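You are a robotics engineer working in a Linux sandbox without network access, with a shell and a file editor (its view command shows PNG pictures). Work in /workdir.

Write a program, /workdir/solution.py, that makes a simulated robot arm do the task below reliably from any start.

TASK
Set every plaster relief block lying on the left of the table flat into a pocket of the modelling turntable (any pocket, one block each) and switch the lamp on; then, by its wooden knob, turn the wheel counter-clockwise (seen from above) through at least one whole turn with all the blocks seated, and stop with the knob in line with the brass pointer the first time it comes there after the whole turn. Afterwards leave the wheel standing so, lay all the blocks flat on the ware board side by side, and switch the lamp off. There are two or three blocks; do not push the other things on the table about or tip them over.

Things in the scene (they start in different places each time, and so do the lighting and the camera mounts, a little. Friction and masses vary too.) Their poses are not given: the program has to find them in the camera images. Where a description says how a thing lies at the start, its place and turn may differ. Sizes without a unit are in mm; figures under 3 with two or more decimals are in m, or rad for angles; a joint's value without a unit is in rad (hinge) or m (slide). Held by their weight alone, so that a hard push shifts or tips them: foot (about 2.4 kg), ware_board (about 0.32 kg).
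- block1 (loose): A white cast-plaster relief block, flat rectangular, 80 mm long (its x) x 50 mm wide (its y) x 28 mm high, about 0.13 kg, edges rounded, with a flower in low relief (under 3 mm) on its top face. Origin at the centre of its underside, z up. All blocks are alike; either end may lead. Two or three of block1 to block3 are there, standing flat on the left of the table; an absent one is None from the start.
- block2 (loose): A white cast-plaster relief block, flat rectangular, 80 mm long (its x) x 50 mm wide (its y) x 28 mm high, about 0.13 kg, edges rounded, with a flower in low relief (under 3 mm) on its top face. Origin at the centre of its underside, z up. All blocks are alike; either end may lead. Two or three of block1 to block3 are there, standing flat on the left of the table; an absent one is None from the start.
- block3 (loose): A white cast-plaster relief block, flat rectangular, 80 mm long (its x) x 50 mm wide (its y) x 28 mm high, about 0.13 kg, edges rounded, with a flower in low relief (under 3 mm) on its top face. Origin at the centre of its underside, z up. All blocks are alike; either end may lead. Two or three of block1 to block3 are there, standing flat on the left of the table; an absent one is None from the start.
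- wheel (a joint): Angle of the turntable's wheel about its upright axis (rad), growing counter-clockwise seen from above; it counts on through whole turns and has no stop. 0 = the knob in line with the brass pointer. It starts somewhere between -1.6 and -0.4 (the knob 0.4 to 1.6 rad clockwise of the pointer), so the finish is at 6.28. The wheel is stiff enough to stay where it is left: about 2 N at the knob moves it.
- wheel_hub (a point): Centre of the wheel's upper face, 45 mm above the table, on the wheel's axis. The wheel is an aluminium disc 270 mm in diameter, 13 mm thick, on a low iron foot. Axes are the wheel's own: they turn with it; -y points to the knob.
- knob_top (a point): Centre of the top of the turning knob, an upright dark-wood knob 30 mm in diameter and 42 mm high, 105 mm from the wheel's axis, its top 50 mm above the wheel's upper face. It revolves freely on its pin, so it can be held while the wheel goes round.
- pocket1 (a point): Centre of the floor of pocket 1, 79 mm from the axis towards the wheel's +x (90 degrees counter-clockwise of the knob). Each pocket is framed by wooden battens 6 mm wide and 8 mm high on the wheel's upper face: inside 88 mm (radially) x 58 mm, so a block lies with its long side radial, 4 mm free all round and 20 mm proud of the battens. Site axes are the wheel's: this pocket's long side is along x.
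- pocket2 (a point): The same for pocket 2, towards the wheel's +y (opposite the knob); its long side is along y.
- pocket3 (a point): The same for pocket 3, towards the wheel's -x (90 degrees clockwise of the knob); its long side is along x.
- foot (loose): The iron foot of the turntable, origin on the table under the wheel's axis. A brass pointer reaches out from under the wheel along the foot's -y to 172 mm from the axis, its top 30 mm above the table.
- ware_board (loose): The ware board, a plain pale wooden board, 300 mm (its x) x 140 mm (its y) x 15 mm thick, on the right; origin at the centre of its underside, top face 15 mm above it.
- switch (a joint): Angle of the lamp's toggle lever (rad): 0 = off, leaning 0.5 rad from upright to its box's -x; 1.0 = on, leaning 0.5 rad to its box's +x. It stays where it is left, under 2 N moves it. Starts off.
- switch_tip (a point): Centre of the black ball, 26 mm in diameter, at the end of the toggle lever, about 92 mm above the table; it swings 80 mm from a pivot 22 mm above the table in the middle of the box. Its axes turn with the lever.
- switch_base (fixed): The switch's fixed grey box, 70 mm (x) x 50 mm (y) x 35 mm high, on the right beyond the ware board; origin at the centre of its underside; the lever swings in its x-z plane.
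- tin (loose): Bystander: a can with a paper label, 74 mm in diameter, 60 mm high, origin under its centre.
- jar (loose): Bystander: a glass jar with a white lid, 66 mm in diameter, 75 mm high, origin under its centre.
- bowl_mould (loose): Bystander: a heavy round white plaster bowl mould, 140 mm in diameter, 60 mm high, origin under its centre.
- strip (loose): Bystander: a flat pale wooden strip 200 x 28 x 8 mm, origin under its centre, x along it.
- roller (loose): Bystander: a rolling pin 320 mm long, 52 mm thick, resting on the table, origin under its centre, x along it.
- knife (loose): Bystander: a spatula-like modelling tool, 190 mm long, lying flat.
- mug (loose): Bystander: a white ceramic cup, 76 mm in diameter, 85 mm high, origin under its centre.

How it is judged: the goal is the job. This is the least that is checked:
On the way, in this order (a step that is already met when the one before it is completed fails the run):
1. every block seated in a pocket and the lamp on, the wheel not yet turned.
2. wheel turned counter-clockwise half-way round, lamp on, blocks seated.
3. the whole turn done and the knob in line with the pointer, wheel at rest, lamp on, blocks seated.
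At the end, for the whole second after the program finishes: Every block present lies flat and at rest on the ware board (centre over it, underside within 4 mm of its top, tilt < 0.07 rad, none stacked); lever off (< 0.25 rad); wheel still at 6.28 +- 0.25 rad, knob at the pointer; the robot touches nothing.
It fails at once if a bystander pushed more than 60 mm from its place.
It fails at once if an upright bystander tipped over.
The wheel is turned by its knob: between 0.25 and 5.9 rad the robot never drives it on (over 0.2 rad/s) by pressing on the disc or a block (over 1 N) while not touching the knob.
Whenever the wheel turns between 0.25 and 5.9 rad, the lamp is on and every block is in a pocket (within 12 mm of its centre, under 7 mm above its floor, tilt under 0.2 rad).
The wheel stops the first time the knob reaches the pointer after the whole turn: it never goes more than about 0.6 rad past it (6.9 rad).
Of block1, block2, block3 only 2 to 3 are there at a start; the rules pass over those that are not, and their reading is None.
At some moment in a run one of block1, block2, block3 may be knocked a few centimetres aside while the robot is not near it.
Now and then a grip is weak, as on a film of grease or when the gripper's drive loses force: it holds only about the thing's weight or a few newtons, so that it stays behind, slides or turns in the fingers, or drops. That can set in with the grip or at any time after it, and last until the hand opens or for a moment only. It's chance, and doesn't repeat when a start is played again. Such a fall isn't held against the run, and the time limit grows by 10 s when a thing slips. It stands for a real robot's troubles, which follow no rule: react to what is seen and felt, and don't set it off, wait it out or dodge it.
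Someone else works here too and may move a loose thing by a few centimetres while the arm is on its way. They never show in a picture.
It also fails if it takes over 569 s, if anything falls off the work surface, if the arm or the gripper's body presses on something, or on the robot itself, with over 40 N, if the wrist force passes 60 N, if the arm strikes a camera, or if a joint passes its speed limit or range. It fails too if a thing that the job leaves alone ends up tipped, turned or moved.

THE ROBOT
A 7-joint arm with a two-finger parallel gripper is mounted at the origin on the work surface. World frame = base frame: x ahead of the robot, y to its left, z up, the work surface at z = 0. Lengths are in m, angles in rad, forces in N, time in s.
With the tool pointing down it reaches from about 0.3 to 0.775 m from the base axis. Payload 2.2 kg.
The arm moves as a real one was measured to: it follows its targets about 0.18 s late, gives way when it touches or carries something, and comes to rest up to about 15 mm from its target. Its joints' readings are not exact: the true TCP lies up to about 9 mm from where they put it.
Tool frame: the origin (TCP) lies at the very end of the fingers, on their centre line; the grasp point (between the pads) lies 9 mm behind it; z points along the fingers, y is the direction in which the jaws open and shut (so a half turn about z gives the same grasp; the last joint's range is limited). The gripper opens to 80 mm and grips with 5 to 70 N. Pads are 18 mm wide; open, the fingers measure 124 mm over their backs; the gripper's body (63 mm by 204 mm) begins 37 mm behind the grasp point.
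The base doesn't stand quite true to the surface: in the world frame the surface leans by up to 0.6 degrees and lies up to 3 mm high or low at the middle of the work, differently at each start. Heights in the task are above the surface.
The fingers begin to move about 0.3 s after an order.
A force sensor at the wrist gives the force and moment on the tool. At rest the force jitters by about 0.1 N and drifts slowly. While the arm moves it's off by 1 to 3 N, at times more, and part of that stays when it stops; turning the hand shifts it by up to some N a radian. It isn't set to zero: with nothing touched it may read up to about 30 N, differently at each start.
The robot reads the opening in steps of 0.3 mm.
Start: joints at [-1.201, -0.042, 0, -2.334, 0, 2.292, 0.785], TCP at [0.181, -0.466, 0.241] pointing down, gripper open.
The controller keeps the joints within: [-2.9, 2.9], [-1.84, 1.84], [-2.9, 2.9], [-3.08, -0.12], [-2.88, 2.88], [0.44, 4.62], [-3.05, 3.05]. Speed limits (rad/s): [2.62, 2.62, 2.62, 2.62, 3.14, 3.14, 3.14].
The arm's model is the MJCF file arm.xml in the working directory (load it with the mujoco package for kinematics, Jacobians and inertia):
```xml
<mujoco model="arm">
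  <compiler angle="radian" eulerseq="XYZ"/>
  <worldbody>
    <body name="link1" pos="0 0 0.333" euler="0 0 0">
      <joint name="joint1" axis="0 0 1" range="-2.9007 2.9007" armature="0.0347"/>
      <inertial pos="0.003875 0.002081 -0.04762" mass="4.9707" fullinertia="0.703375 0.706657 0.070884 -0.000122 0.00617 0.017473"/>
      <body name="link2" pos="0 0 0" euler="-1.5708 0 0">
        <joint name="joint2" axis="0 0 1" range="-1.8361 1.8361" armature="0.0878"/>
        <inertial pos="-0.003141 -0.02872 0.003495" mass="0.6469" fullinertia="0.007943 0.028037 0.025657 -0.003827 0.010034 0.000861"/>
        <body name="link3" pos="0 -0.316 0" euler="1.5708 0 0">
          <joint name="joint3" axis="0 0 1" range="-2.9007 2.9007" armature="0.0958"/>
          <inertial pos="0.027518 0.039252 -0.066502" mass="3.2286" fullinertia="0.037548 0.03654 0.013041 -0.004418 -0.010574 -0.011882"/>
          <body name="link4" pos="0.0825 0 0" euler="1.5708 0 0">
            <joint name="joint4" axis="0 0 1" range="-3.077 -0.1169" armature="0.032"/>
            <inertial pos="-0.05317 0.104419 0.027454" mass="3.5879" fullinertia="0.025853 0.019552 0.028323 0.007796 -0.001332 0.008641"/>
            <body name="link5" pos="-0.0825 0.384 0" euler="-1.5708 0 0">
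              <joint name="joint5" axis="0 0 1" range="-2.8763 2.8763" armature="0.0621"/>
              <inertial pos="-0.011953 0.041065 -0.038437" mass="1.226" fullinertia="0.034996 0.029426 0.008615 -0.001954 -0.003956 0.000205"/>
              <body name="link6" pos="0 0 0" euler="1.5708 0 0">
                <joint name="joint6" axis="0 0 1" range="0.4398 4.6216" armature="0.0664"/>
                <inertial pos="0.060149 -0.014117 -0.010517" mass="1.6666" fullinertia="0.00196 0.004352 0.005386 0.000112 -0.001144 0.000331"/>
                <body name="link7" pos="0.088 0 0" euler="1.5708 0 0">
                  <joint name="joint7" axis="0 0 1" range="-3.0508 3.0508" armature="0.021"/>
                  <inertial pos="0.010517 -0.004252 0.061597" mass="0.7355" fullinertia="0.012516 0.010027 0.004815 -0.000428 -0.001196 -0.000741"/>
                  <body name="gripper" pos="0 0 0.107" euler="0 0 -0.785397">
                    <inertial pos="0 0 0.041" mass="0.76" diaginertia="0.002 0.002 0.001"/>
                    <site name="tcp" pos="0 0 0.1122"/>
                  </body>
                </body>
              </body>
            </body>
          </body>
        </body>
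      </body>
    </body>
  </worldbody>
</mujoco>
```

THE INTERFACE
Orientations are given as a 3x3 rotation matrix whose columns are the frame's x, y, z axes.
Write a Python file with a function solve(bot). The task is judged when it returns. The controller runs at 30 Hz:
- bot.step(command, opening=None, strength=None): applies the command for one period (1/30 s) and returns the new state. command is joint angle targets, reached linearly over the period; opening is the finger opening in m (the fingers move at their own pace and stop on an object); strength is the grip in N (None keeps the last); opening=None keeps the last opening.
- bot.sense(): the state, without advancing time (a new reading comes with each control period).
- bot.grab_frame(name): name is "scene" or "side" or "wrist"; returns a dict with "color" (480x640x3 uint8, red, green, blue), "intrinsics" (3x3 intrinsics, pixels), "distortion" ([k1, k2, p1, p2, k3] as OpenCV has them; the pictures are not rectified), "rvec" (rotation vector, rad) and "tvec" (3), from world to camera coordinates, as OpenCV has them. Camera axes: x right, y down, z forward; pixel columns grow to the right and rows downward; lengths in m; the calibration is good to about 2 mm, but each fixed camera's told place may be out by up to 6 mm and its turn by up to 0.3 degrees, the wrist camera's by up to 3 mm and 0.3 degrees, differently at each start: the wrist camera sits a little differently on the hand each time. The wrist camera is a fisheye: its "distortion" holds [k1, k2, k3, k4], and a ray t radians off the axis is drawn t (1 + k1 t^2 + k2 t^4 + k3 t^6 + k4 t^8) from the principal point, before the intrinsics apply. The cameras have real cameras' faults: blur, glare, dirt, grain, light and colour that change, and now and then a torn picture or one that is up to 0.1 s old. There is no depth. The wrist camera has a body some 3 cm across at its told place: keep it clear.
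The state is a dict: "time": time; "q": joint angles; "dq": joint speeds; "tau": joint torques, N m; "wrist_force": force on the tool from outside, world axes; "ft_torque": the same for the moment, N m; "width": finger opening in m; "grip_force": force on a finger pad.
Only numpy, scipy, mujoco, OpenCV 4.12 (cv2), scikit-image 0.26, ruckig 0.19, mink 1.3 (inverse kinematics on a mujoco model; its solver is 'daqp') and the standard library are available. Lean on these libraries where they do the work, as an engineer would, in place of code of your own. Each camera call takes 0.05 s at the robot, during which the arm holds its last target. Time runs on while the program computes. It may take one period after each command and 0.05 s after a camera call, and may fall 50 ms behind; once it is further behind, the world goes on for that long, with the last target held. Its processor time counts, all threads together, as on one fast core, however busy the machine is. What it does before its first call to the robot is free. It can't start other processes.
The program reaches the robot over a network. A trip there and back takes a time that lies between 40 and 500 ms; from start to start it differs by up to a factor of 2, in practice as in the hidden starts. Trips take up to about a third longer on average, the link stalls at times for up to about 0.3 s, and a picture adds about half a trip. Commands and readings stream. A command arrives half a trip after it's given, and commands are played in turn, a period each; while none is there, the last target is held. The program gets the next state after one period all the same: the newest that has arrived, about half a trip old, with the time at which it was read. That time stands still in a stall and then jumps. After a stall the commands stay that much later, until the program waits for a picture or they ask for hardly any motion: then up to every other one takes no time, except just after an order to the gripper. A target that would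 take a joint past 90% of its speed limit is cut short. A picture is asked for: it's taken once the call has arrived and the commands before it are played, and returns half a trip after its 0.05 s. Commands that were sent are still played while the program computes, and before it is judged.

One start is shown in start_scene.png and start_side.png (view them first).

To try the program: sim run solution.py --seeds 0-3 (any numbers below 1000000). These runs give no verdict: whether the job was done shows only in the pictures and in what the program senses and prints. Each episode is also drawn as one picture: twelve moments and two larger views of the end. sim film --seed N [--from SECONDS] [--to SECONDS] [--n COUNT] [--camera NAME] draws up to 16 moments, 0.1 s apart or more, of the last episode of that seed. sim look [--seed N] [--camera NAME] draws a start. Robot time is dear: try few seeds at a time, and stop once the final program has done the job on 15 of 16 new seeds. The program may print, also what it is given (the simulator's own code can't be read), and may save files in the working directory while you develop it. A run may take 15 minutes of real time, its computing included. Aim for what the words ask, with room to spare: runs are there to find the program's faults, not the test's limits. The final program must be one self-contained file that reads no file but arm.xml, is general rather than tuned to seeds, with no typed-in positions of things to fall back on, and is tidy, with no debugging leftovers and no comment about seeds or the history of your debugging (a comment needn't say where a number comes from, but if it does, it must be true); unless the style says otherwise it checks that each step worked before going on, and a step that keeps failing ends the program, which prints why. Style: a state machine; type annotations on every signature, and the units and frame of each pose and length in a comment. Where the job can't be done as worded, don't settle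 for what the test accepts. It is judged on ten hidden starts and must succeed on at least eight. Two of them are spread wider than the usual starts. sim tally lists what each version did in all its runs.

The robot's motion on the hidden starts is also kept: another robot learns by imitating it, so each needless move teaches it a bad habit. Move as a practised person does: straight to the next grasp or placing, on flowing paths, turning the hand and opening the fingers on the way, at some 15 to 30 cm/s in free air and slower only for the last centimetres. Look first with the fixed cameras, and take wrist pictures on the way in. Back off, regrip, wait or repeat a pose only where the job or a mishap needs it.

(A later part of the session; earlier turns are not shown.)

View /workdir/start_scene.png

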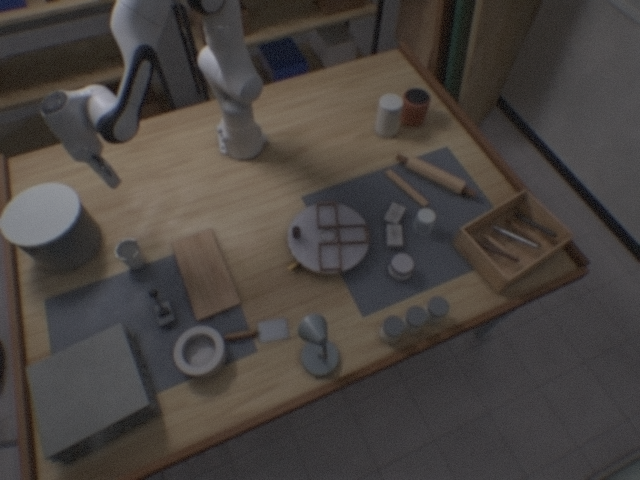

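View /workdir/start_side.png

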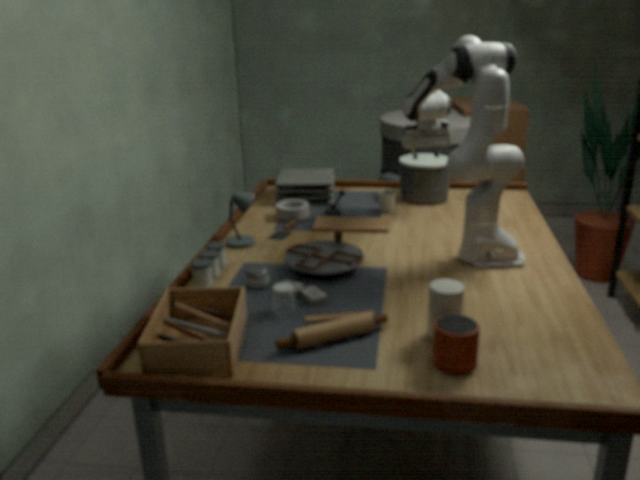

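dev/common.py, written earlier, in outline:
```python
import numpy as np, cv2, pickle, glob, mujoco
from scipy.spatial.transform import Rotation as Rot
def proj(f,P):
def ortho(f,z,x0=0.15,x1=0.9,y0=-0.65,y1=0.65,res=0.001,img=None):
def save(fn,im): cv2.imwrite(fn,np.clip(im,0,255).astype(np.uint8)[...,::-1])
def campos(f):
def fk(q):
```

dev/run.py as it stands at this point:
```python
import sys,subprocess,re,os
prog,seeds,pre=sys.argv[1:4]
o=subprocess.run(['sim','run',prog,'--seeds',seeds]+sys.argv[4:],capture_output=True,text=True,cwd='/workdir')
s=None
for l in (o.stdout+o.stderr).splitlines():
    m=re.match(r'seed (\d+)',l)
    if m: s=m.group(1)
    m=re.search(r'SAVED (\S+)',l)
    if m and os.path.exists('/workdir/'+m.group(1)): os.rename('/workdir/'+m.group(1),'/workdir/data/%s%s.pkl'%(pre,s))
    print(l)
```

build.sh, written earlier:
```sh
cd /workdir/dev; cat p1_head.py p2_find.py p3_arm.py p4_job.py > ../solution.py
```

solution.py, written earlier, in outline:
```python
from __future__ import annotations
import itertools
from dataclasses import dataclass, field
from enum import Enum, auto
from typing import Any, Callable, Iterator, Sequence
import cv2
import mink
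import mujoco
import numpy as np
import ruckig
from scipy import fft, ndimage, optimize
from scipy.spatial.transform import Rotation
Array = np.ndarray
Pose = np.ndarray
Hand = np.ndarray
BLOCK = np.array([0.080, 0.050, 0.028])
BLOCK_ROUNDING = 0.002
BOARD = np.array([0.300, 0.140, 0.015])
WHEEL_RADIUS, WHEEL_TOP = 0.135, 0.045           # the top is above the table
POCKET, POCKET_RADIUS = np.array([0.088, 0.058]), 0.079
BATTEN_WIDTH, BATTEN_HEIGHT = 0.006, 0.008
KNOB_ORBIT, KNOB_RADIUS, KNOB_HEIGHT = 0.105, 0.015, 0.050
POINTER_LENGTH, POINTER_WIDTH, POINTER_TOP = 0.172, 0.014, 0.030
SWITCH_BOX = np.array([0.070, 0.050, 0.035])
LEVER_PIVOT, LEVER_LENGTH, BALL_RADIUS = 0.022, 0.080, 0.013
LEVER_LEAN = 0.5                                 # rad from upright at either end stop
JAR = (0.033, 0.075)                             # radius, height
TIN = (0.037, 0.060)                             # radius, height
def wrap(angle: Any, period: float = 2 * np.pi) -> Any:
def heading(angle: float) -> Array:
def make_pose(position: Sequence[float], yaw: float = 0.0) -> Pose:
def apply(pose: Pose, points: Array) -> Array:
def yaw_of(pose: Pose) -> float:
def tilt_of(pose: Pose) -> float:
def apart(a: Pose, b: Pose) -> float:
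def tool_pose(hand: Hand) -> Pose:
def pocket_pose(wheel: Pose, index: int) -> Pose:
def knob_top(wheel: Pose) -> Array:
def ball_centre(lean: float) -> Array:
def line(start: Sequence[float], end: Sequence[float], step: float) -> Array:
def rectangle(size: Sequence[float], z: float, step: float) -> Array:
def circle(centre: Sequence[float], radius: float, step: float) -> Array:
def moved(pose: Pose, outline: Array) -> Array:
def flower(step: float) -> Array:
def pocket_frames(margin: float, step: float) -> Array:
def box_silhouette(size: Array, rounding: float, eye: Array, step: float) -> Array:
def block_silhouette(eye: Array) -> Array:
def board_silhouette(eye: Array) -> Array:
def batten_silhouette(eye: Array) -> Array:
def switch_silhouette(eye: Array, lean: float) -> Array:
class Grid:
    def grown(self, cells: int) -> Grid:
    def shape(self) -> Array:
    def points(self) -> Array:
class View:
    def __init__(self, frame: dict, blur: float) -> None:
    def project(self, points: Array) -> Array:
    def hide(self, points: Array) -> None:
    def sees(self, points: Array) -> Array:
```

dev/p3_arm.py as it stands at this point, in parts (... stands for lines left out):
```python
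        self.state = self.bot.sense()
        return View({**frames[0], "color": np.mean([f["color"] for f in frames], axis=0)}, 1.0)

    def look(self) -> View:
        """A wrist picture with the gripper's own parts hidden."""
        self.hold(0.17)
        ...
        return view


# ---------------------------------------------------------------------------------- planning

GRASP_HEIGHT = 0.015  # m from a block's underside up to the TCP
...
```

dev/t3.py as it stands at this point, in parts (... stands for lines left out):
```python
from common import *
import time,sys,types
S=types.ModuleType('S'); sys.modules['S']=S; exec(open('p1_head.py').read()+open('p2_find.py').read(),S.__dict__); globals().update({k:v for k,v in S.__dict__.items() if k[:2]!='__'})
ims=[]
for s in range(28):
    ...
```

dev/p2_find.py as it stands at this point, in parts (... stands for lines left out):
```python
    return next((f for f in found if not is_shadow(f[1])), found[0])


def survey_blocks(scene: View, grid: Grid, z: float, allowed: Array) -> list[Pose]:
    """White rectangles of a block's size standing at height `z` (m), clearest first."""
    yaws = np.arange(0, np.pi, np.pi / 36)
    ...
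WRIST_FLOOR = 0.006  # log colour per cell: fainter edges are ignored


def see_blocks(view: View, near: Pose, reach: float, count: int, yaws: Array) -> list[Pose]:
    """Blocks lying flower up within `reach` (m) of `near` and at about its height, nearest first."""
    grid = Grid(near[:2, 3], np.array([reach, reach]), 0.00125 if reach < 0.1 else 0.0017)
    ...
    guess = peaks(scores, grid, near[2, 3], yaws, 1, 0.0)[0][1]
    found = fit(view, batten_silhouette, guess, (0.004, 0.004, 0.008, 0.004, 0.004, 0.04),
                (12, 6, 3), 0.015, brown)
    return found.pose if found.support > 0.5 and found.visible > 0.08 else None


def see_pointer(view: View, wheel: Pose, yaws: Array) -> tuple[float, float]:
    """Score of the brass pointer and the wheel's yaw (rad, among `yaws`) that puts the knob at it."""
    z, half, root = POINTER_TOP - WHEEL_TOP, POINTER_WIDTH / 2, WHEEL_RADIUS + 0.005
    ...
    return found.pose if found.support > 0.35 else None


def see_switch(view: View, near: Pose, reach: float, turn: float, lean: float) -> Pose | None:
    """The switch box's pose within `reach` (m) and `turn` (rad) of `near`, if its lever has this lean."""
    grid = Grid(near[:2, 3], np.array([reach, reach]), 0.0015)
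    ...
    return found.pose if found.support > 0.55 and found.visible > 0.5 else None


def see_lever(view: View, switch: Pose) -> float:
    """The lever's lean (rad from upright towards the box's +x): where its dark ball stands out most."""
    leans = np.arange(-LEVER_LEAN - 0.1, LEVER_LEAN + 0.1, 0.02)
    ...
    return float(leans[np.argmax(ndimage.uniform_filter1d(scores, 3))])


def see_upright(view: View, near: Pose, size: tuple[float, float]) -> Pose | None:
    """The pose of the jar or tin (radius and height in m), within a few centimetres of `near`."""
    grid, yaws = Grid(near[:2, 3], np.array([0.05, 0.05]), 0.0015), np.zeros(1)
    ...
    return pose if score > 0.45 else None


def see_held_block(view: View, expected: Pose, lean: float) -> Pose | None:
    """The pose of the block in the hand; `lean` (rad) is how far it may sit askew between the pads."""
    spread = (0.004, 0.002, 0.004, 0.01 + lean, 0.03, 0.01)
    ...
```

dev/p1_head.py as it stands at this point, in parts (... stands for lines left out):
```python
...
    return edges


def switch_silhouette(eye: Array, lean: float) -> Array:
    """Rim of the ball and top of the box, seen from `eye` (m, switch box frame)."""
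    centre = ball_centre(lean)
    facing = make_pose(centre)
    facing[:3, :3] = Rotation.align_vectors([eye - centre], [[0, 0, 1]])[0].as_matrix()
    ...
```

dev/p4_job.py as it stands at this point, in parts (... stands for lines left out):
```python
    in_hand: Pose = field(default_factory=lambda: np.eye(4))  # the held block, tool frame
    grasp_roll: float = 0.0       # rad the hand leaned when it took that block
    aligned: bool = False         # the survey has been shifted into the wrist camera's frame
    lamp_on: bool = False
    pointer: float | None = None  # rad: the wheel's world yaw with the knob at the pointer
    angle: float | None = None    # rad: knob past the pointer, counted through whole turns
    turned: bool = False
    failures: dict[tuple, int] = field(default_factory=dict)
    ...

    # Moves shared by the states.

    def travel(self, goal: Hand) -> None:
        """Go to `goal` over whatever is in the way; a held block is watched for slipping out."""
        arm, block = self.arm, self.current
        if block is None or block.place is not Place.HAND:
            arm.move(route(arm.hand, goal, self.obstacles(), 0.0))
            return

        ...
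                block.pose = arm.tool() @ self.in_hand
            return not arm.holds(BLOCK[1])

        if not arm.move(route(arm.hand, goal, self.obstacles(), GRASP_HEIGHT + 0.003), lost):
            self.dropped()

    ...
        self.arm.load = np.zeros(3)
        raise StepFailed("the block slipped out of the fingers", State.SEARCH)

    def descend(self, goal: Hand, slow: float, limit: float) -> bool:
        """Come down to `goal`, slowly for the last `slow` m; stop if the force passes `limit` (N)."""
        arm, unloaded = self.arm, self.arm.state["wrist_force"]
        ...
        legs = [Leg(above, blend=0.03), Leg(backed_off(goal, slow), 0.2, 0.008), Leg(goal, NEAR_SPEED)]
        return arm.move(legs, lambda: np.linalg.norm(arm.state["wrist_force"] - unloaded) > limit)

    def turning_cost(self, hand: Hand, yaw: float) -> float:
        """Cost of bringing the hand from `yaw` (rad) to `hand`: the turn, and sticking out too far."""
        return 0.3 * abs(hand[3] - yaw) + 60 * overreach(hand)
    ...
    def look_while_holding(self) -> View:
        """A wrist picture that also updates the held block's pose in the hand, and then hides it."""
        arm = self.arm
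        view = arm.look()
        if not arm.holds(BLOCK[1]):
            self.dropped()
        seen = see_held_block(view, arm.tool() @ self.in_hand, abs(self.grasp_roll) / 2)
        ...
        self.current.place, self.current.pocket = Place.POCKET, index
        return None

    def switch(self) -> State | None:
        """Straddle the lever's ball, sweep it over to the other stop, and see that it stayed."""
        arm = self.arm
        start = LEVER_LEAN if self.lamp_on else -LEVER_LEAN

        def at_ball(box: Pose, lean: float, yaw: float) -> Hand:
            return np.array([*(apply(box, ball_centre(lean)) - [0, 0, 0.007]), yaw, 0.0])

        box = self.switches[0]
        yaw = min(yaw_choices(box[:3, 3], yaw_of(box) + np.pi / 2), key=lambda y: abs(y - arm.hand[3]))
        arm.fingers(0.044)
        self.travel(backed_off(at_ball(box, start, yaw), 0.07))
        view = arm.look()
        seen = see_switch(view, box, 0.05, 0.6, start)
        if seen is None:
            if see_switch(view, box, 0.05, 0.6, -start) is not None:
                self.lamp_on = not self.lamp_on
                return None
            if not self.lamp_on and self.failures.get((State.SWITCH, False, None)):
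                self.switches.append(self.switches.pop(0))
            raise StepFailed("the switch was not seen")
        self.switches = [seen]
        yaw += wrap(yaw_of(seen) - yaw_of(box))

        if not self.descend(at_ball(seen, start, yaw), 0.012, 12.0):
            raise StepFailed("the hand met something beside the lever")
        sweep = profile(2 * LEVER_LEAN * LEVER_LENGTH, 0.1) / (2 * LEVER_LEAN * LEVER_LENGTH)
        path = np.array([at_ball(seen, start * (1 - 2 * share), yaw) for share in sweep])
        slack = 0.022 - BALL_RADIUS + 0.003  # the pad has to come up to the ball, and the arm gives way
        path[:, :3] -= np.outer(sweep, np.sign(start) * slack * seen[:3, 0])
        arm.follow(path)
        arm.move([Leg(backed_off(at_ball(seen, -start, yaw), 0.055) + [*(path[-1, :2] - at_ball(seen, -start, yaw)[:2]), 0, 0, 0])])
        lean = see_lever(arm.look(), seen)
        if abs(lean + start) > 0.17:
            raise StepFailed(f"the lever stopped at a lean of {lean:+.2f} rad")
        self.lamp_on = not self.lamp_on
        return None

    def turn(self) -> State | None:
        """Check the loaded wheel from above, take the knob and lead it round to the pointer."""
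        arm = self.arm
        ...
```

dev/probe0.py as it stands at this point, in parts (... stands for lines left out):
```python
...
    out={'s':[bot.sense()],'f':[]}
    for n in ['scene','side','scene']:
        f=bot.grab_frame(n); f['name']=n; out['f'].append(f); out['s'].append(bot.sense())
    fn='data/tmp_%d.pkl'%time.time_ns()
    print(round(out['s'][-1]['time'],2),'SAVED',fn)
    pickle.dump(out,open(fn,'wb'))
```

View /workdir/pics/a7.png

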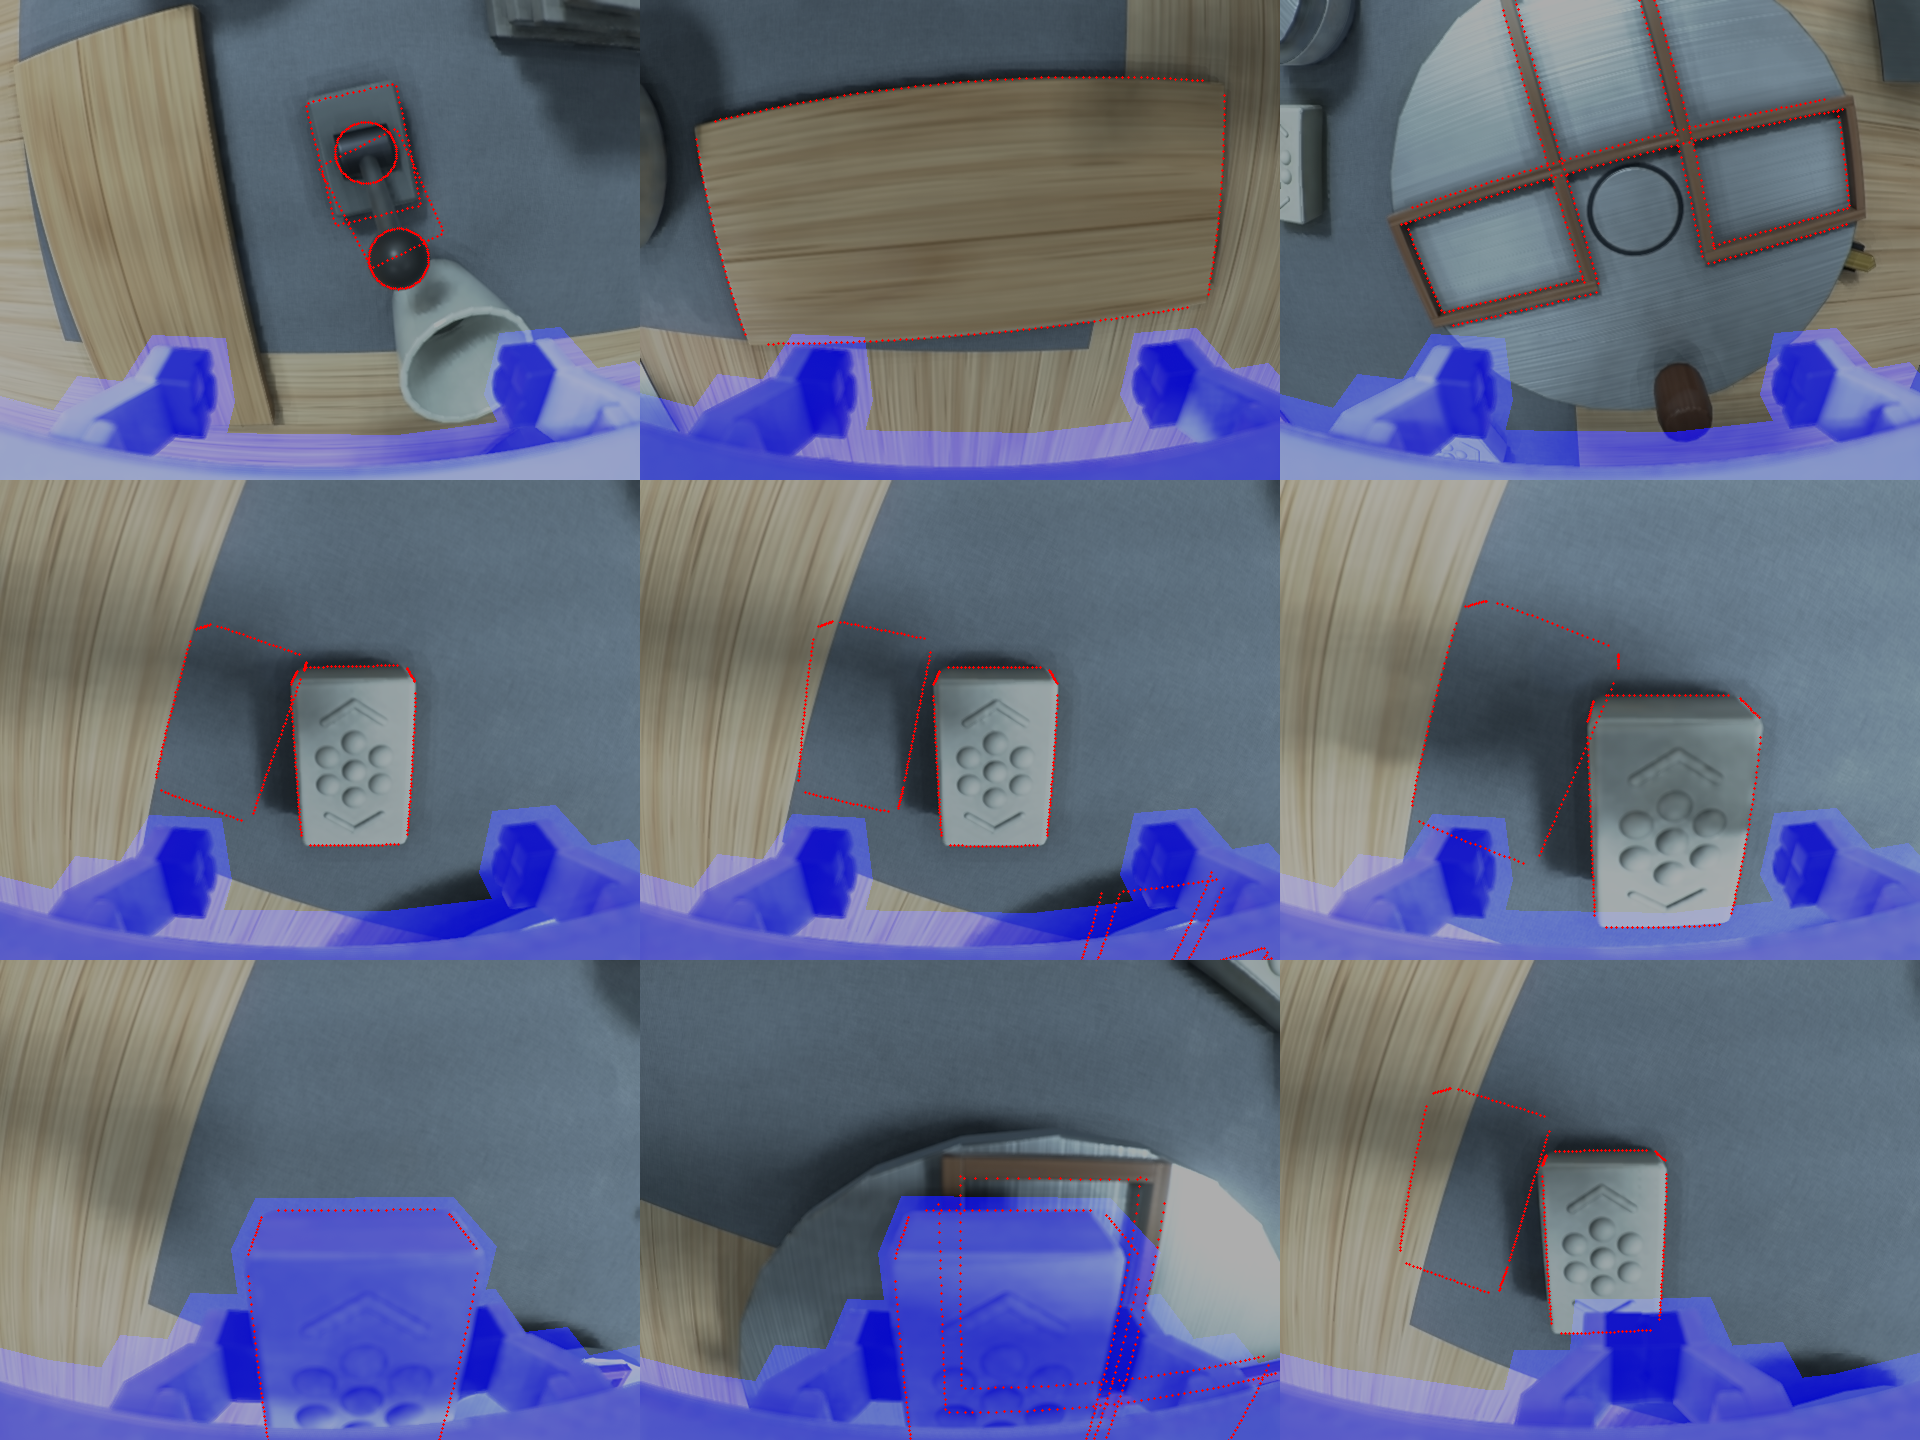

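```bash
cd /workdir/dev; python - <<'E'
import re
s=open('p3_arm.py').read()
a=s.index('    def look(self)'); b=s.index('# ---------------------------------------------------------------------------------- planning')
s=s[:a]+'''    def look(self, holding: bool = False) -> View:
        """A wrist picture with the gripper's own parts hidden, short of the edges of a held thing."""
        self.hold(0.17)
        view = View(self.bot.grab_frame("wrist"), 0.8)
        self.state = self.bot.sense()
        tool, pad = self.tool(), self.state["width"] / 2
        inner = pad + (0.006 if holding else -0.004)
        parts = [((0.0, 0.019), (y, y + 0.03), (-0.06, -0.046)) for y in np.arange(-0.12, 0.1, 0.03)]
        for side in (-1, 1):
            parts += [((-0.011, 0.011), (side * inner, side * (pad + 0.018)), (-0.02, 0.0)),
                      ((-0.011, 0.012), (side * (pad + 0.012), side * (pad + 0.03)), (-0.06, -0.022))]
        for part in parts:
            view.hide(apply(tool, np.array(list(itertools.product(*part)))))
        return view


'''+s[b:]
open('p3_arm.py','w').write(s)
s=open('p2_find.py').read()
a=s.index('def see_switch'); b=s.index('def see_lever')
s=s[:a]+'''def see_switch(view: View, near: Pose) -> Pose | None:
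    """The switch box's pose, within a few centimetres of `near`, while its lever is off."""
    grid = Grid(near[:2, 3], np.array([0.05, 0.05]), 0.0015)
    yaws = yaw_of(near) + np.arange(-0.7, 0.7, 0.04)
    outline = np.vstack([circle(ball_centre(-LEVER_LEAN), BALL_RADIUS, 0.0007),
                         rectangle(SWITCH_BOX, SWITCH_BOX[2], 0.002)])
    scores = match(view, outline, grid, near[2, 3], yaws, 2 * WRIST_FLOOR)
    guess = peaks(scores, grid, near[2, 3], yaws, 1, 0.0)[0][1]
    found = fit(view, switch_silhouette, guess, (0.004, 0.004, 0.006, 0.004, 0.004, 0.08),
                (8, 5, 3), 0.015)
    agrees = found.support > 0.55 and abs(see_lever(view, found.pose) + LEVER_LEAN) < 0.1
    return found.pose if agrees else None


'''+s[b:]
s=s.replace("found.visible > 0.08","found.visible > 0.06")
open('p2_find.py','w').write(s)
s=open('p1_head.py').read()
s=s.replace('''def switch_silhouette(eye: Array, lean: float) -> Array:
    """Rim of the ball and top of the box, seen from `eye` (m, switch box frame)."""
    centre = ball_centre(lean)''','''def switch_silhouette(eye: Array) -> Array:
    """Rim of the ball, switched off, and top of the box, seen from `eye` (m, switch box frame)."""
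    centre = ball_centre(-LEVER_LEAN)''')
open('p1_head.py','w').write(s)
s=open('p4_job.py').read()
a=s.index('    def switch(self)'); b=s.index('    def turn(self)')
s=s[:a]+'''    def switch(self) -> State | None:
        """Straddle the lever's ball, sweep it over to the other stop, and see that it stayed."""
        arm, box = self.arm, self.switches[0]
        end = -LEVER_LEAN if self.lamp_on else LEVER_LEAN
        yaw = min(yaw_choices(box[:3, 3], yaw_of(box) + np.pi / 2), key=lambda y: abs(y - arm.hand[3]))

        def at_ball(lean: float) -> Hand:
            return np.array([*(apply(box, ball_centre(lean)) - [0, 0, 0.007]), yaw, 0.0])

        arm.fingers(0.044)
        if self.lean is None:
            self.travel(backed_off(at_ball(-end), 0.07))
            seen = see_switch(arm.look(), box)
            if seen is None:
                if (State.SWITCH, False, None) in self.failures:
                    self.switches.append(self.switches.pop(0))
                raise StepFailed("the switch was not seen")
            yaw += wrap(yaw_of(seen) - yaw_of(box))
            box, self.switches, self.lean = seen, [seen], -end
        approach = self.route_to(backed_off(at_ball(self.lean), 0.05))
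        if not self.descend(at_ball(self.lean), 0.012, approach if self.lamp_on else []):
            raise StepFailed("the hand met something beside the lever")

        travel = abs(end - self.lean) * LEVER_LENGTH
        shares = profile(travel, 0.1) / travel
        path = np.array([at_ball(self.lean + share * (end - self.lean)) for share in shares])
        slack = 0.022 - BALL_RADIUS + 0.003  # the pad has to come up to the ball, and the arm gives way
        path[:, :3] += np.outer(shares, np.sign(end) * slack * box[:3, 0])
        arm.follow(path)
        arm.move([Leg(backed_off(arm.hand, 0.055))])
        self.lean = see_lever(arm.look(), box)
        if abs(self.lean - end) > 0.15:
            raise StepFailed(f"the lever stopped at a lean of {self.lean:+.2f} rad")
        self.lamp_on, self.lean = not self.lamp_on, end
        return None

'''+s[b:]
s=s.replace("    lamp_on: bool = False\n","    lamp_on: bool = False\n    lean: float | None = None     # rad: the lever from upright, once the wrist camera has seen it\n")
a=s.index('    def descend(self'); b=s.index('    def turning_cost')
s=s[:a]+'''    def descend(self, goal: Hand, slow: float, approach: Sequence[Leg] = ()) -> bool:
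        """Come down to `goal`, slowly for the last `slow` m; False if something pushed back on the way."""
        arm, unloaded = self.arm, self.arm.state["wrist_force"]
        above = backed_off(goal, max(slow, 0.85 * (arm.hand[2] - goal[2])))
        legs = [*(approach or [Leg(above)]), Leg(backed_off(goal, slow), 0.2, 0.008), Leg(goal, NEAR_SPEED)]
        return arm.move(legs, lambda: np.linalg.norm(arm.state["wrist_force"] - unloaded) > 12.0)

'''+s[b:]
s=s.replace(", 12.0)",")")
s=s.replace('''    def travel(self, goal: Hand) -> None:''','''    def route_to(self, goal: Hand, hanging: float = 0.0) -> list[Leg]:
        """Legs from the hand's pose to `goal`, with a held thing reaching `hanging` m below the TCP."""
        return route(self.arm.hand, goal, self.obstacles(), hanging)

    def travel(self, goal: Hand) -> None:''')
s=s.replace("route(arm.hand, goal, self.obstacles(), 0.0)","self.route_to(goal)").replace("route(arm.hand, goal, self.obstacles(), GRASP_HEIGHT + 0.003)","self.route_to(goal, GRASP_HEIGHT + 0.003)")
s=s.replace("        view = arm.look()\n        if not arm.holds(BLOCK[1]):","        view = arm.look(holding=True)\n        if not arm.holds(BLOCK[1]):")
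open('p4_job.py','w').write(s)
E
sh build.sh
cat > rec.py <<'E'
import sys,os,time,pickle,traceback,numpy as np
sys.path.insert(0,'/workdir')
import solution as S
np.set_printoptions(precision=4,suppress=True)
class Rec:
    def __init__(s,bot): s.b=bot; s.log=[]; s.f=[]; s.ev=[]; s.arm=None; s.t=0
    def sense(s):
        st=s.b.sense(); s.t=st['time']
        if s.f and 's' not in s.f[-1]: s.f[-1]['s']=st
        return st
    def step(s,q,o=None,g=None):
        st=s.b.step(q,o,g); s.t=st['time']; s.log.append((q.copy(),s.arm.hand.copy(),st,s.arm.solver.q.copy(),o)); return st
    def grab_frame(s,n):
        f=s.b.grab_frame(n); s.f.append(dict(f,name=n,k=len(s.log),tag=s.tag,fits=[],calls=[])); return f
def solve(bot):
    r=Rec(bot); r.tag=''
    def note(x): r.ev.append('%6.1f k%4d f%2d %s'%(r.t,len(r.log),len(r.f)-1,x))
    of=S.fit
    def nf(view,sil,*a,**k):
        x=of(view,sil,*a,**k); r.f[-1]['fits'].append((sil.__name__,x.pose,x.support)); note('    fit %s sup %.2f vis %.2f %s yaw %.3f tilt %.3f'%(sil.__name__[:6],x.support,x.visible,x.pose[:3,3],S.yaw_of(x.pose),S.tilt_of(x.pose))); return x
    S.fit=nf
    def wrapf(n,show):
        o=getattr(S,n)
        def g(*a,**k):
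            x=o(*a,**k); r.f[-1]['calls'].append((n,a[1:],a[0].clear.copy() if n!='trace' else None))
            if show: note('    %s %s'%(n,show(x)))
            return x
        setattr(S,n,g)
    wrapf('trace',lambda x:'%.2f'%x.max()); wrapf('see_pointer',str); wrapf('see_lever',str); wrapf('see_upright',lambda x:None if x is None else x[:3,3]); wrapf('survey_blocks',lambda x:[p[:2,3] for p in x])
    for n in ('see_blocks','see_wheel','see_board','see_switch','see_held_block'): wrapf(n,None)
    def wrapm(n):
        o=getattr(S.Job,n)
        def g(self,*a,**k):
            if n=='descend': note('  descend %s'%a[0])
            elif n=='set_down': note('  set_down inhand %s tilt %.3f'%(self.in_hand[:3,3],np.pi-S.tilt_of(self.in_hand)))
            else: r.tag=n; note(n.upper())
            x=o(self,*a,**k)
            if n=='set_down': note('  rest err %s'%(1e3*(self.arm.tool()[:3,3]-self.arm.hand[:3])).round(1))
            if n in('turn','pick') and self.angle is not None: note('  angle %.3f'%self.angle)
            return x
        setattr(S.Job,n,g)
    for n in 'survey pick seat switch turn lay search review descend set_down'.split(): wrapm(n)
    og=S.Arm.grip
    def grip(self,*a):
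        x=og(self,*a); note('  grip %s w %.4f f %.1f err %s'%(x,self.state['width'],self.state['grip_force'],(1e3*(self.tool()[:3,3]-self.hand[:3])).round(1))); return x
    S.Arm.grip=grip
    S.print=lambda x:(print(x),note('!! '+x))
    arm=S.Arm(r); r.arm=arm; job=S.Job(arm)
    try: job.run()
    except Exception: traceback.print_exc(file=sys.stdout)
    finally:
        try: r.tag='end'; r.grab_frame('scene'); r.grab_frame('side')
        except BaseException: pass
        fn='data/tmp_%d.pkl'%time.time_ns(); print('SAVED',fn); pickle.dump({'log':r.log,'f':r.f,'ev':r.ev},open(fn,'wb'))
E
cat > show.py <<'E'
from common import *
import sys; sys.path.insert(0,'/workdir'); import solution as S
s=sys.argv[1]; L=pickle.load(open('/workdir/data/r%s.pkl'%s,'rb'))
if '-q' not in sys.argv: print('\n'.join(L['ev']))
ims=[]; sel=[int(x) for x in sys.argv[2:] if x[0]!='-']
for i,f in enumerate(L['f']):
    if (sel and i not in sel) or (not sel and f['name']!='wrist'): continue
    im=f['color'].copy(); v=S.View(f,1)
    for n,p,sup in f['fits']:
        for u in v.project(S.apply(p,getattr(S,n)(S.apply(np.linalg.inv(p),v.eye))[::2,:3])): cv2.circle(im,tuple(np.round(u).astype(int)),1,(255,0,0) if sup<.6 else (0,255,0),-1)
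    cv2.putText(im,'%d %s'%(i,f['tag']),(5,25),0,0.9,(255,255,0),2); ims.append(im if sel else cv2.resize(im,None,fx=.7,fy=.7,interpolation=cv2.INTER_AREA))
n=min(len(ims),3 if sel else 4)
while len(ims)%n: ims.append(ims[0]*0)
save('/workdir/pics/a.png',np.vstack([np.hstack(ims[i:i+n]) for i in range(0,len(ims),n)]))
log=L['log']; x=np.array([l[1] for l in log]); q=np.array([l[2]['q'] for l in log]); F=np.array([l[2]['wrist_force'] for l in log]); p=np.array([fk(a)[0] for a in q]); k=np.arange(len(q))
from scipy.spatial import cKDTree
off=[]
for i in k:
    seg=x[max(0,i-40):i+1,:3]; seg=np.vstack([np.linspace(seg[:-1],seg[1:],8).reshape(-1,3),seg]); e=p[i]-seg; off.append(e[np.linalg.norm(e,axis=1).argmin()])
plot('/workdir/pics/b.png',[('xyz',k,x[:,:3]),('yaw roll',k,x[:,3:]),('speed',k,np.r_[0,np.linalg.norm(np.diff(x[:,:3],axis=0),axis=1)*30]),('off path mm',k,1e3*np.array(off).clip(-.008,.008)),('F',k,F-F[0]),('w, g',k,[[l[2]['width']*1e3,l[2]['grip_force']] for l in log])],w=2000,h=240)
E
python run.py dev/rec.py 13 r; python show.py 13
```

```text
seed 13: ran (47.56 s, 1.5 s of it while the program computed)
  peaks (forces smoothed over 0.04 s; joint_speed as a share of its limit): {'wrist_N': 7.86, 'joint_speed': 0.39}; upsets: ['block1 was moved 32 mm at 4.9 s']
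  printed:
    12.8 s, SEAT: the block stopped 8 mm too high
    36.6 s, SEAT: the pocket was not seen
    38.6 s, SEAT: the pocket was not seen
    40.7 s, SEAT: the pocket was not seen
    42.7 s, SEAT: the pocket was not seen
    44.8 s, SEAT: the pocket was not seen
    Giving up: SEAT keeps failing (the pocket was not seen).
    SAVED data/tmp_1799219297862941198.pkl
seed 13 drawn, picture: /workdir/pics/film_31_13.png
1 run
   0.0 k   0 f-1 SURVEY
   1.7 k   0 f 2     survey_blocks [array([0.4475, 0.28  ]), array([0.5675, 0.315 ]), array([0.4575, 0.185 ])]
   1.7 k   0 f 2 PICK
   6.4 k 102 f 3     fit block_ sup 0.66 vis 1.00 [0.4438 0.1718 0.0042] yaw 1.689 tilt 0.020
   6.4 k 102 f 3     trace 0.36
   6.4 k 102 f 3     fit block_ sup 0.95 vis 0.68 [ 0.4522  0.2832 -0.0008] yaw 1.478 tilt 0.009
   6.4 k 102 f 3     trace 0.60
   6.4 k 102 f 3     fit batten sup 0.79 vis 0.14 [0.5563 0.0052 0.0477] yaw -1.694 tilt 0.000
   6.4 k 102 f 3   descend [ 0.4435  0.1718  0.0192 -1.4527  0.    ]
   8.9 k 175 f 3   grip True w 0.0499 f 35.0 err [ 0.6 -0.1 -1.4]
   8.9 k 175 f 3 SEAT
  11.3 k 227 f 4     fit block_ sup 0.76 vis 0.64 [0.5649 0.0789 0.0997] yaw 1.444 tilt 0.034
  11.3 k 227 f 4     fit batten sup 0.51 vis 0.45 [0.5534 0.0045 0.0487] yaw -1.689 tilt 0.002
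  11.3 k 227 f 4   set_down inhand [0.0046 0.001  0.012 ] tilt 0.036
  11.3 k 227 f 4   descend [ 0.5643  0.0874  0.0607 -1.6868  0.    ]
  12.8 k 271 f 4 !! 12.8 s, SEAT: the block stopped 8 mm too high
  12.8 k 271 f 4 SEAT
  14.5 k 301 f 5     fit block_ sup 0.78 vis 0.65 [0.5605 0.0819 0.1013] yaw 1.461 tilt 0.025
  14.5 k 301 f 5     fit batten sup 0.60 vis 0.37 [0.5542 0.0036 0.0518] yaw -1.689 tilt 0.002
  14.5 k 301 f 5   set_down inhand [0.0062 0.0012 0.0117] tilt 0.023
  14.5 k 301 f 5   descend [ 0.5654  0.0881  0.0631 -1.6969  0.    ]
  16.6 k 360 f 5   rest err [1.6 1.  4.9]
  16.6 k 360 f 5 PICK
  19.1 k 419 f 6     fit block_ sup 0.95 vis 1.00 [0.5756 0.3117 0.0063] yaw 2.082 tilt 0.010
  19.1 k 419 f 6     trace 0.69
  19.1 k 419 f 6     see_upright None
  19.1 k 419 f 6     fit block_ sup 1.00 vis 0.72 [0.4558 0.2795 0.0067] yaw 1.452 tilt 0.022
  19.1 k 419 f 6     trace 0.50
  19.1 k 419 f 6   descend [ 0.5754  0.3117  0.0213 -1.0595  0.    ]
  21.5 k 490 f 6   grip True w 0.0499 f 35.0 err [ 0.5 -0.1 -2.3]
  21.5 k 490 f 6 SEAT
  24.7 k 565 f 7     fit block_ sup 0.92 vis 0.60 [ 0.6398 -0.009   0.1094] yaw 3.034 tilt 0.004
  24.7 k 565 f 7     fit batten sup 0.78 vis 0.15 [0.557  0.0042 0.051 ] yaw -1.698 tilt 0.004
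  24.7 k 565 f 7   set_down inhand [-0.0015  0.0006  0.012 ] tilt 0.004
  24.7 k 565 f 7   descend [ 0.6369 -0.0054  0.0617 -0.1318  0.    ]
  26.8 k 626 f 7   rest err [1.6 0.7 1.5]
  26.8 k 626 f 7 PICK
  29.8 k 696 f 8     fit block_ sup 1.00 vis 1.00 [0.4561 0.2818 0.0059] yaw 1.471 tilt 0.026
  29.8 k 696 f 8     trace 0.81
  29.8 k 696 f 8   descend [0.4558 0.2816 0.0209 1.4705 0.    ]
  32.3 k 768 f 8   grip True w 0.0499 f 35.0 err [ 1.2  0.8 -1.3]
  32.3 k 768 f 8 SEAT
  35.9 k 859 f 9     fit block_ sup 0.96 vis 0.61 [ 0.5483 -0.0746  0.1001] yaw 1.444 tilt 0.009
  35.9 k 859 f 9     fit batten sup 0.41 vis 0.49 [0.5585 0.0033 0.0503] yaw -1.682 tilt 0.001
  36.6 k 859 f10 !! 36.6 s, SEAT: the pocket was not seen
  36.6 k 859 f10 SEAT
  38.0 k 881 f11     fit block_ sup 0.94 vis 0.61 [ 0.5476 -0.0703  0.0955] yaw 1.504 tilt 0.017
  38.0 k 881 f11     fit batten sup 0.46 vis 0.49 [0.5566 0.0037 0.0505] yaw -1.682 tilt 0.002
  38.6 k 881 f12 !! 38.6 s, SEAT: the pocket was not seen
  38.6 k 881 f12 SEAT
  40.0 k 904 f13     fit block_ sup 0.91 vis 0.60 [ 0.547  -0.0703  0.0965] yaw 1.503 tilt 0.018
  40.0 k 904 f13     fit batten sup 0.45 vis 0.49 [0.5586 0.0035 0.0507] yaw -1.682 tilt 0.001
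  40.7 k 904 f14 !! 40.7 s, SEAT: the pocket was not seen
  40.7 k 904 f14 SEAT
  42.2 k 927 f15     fit block_ sup 0.93 vis 0.61 [ 0.5465 -0.0702  0.0962] yaw 1.503 tilt 0.017
  42.2 k 927 f15     fit batten sup 0.48 vis 0.49 [0.5566 0.0037 0.0505] yaw -1.682 tilt 0.002
  42.7 k 927 f16 !! 42.7 s, SEAT: the pocket was not seen
  42.7 k 927 f16 SEAT
  44.1 k 948 f17     fit block_ sup 0.94 vis 0.60 [ 0.5464 -0.0702  0.0964] yaw 1.503 tilt 0.017
  44.1 k 948 f17     fit batten sup 0.47 vis 0.48 [0.5586 0.0035 0.0508] yaw -1.683 tilt 0.001
  44.8 k 948 f18 !! 44.8 s, SEAT: the pocket was not seen
  44.8 k 948 f18 !! Giving up: SEAT keeps failing (the pocket was not seen).
```

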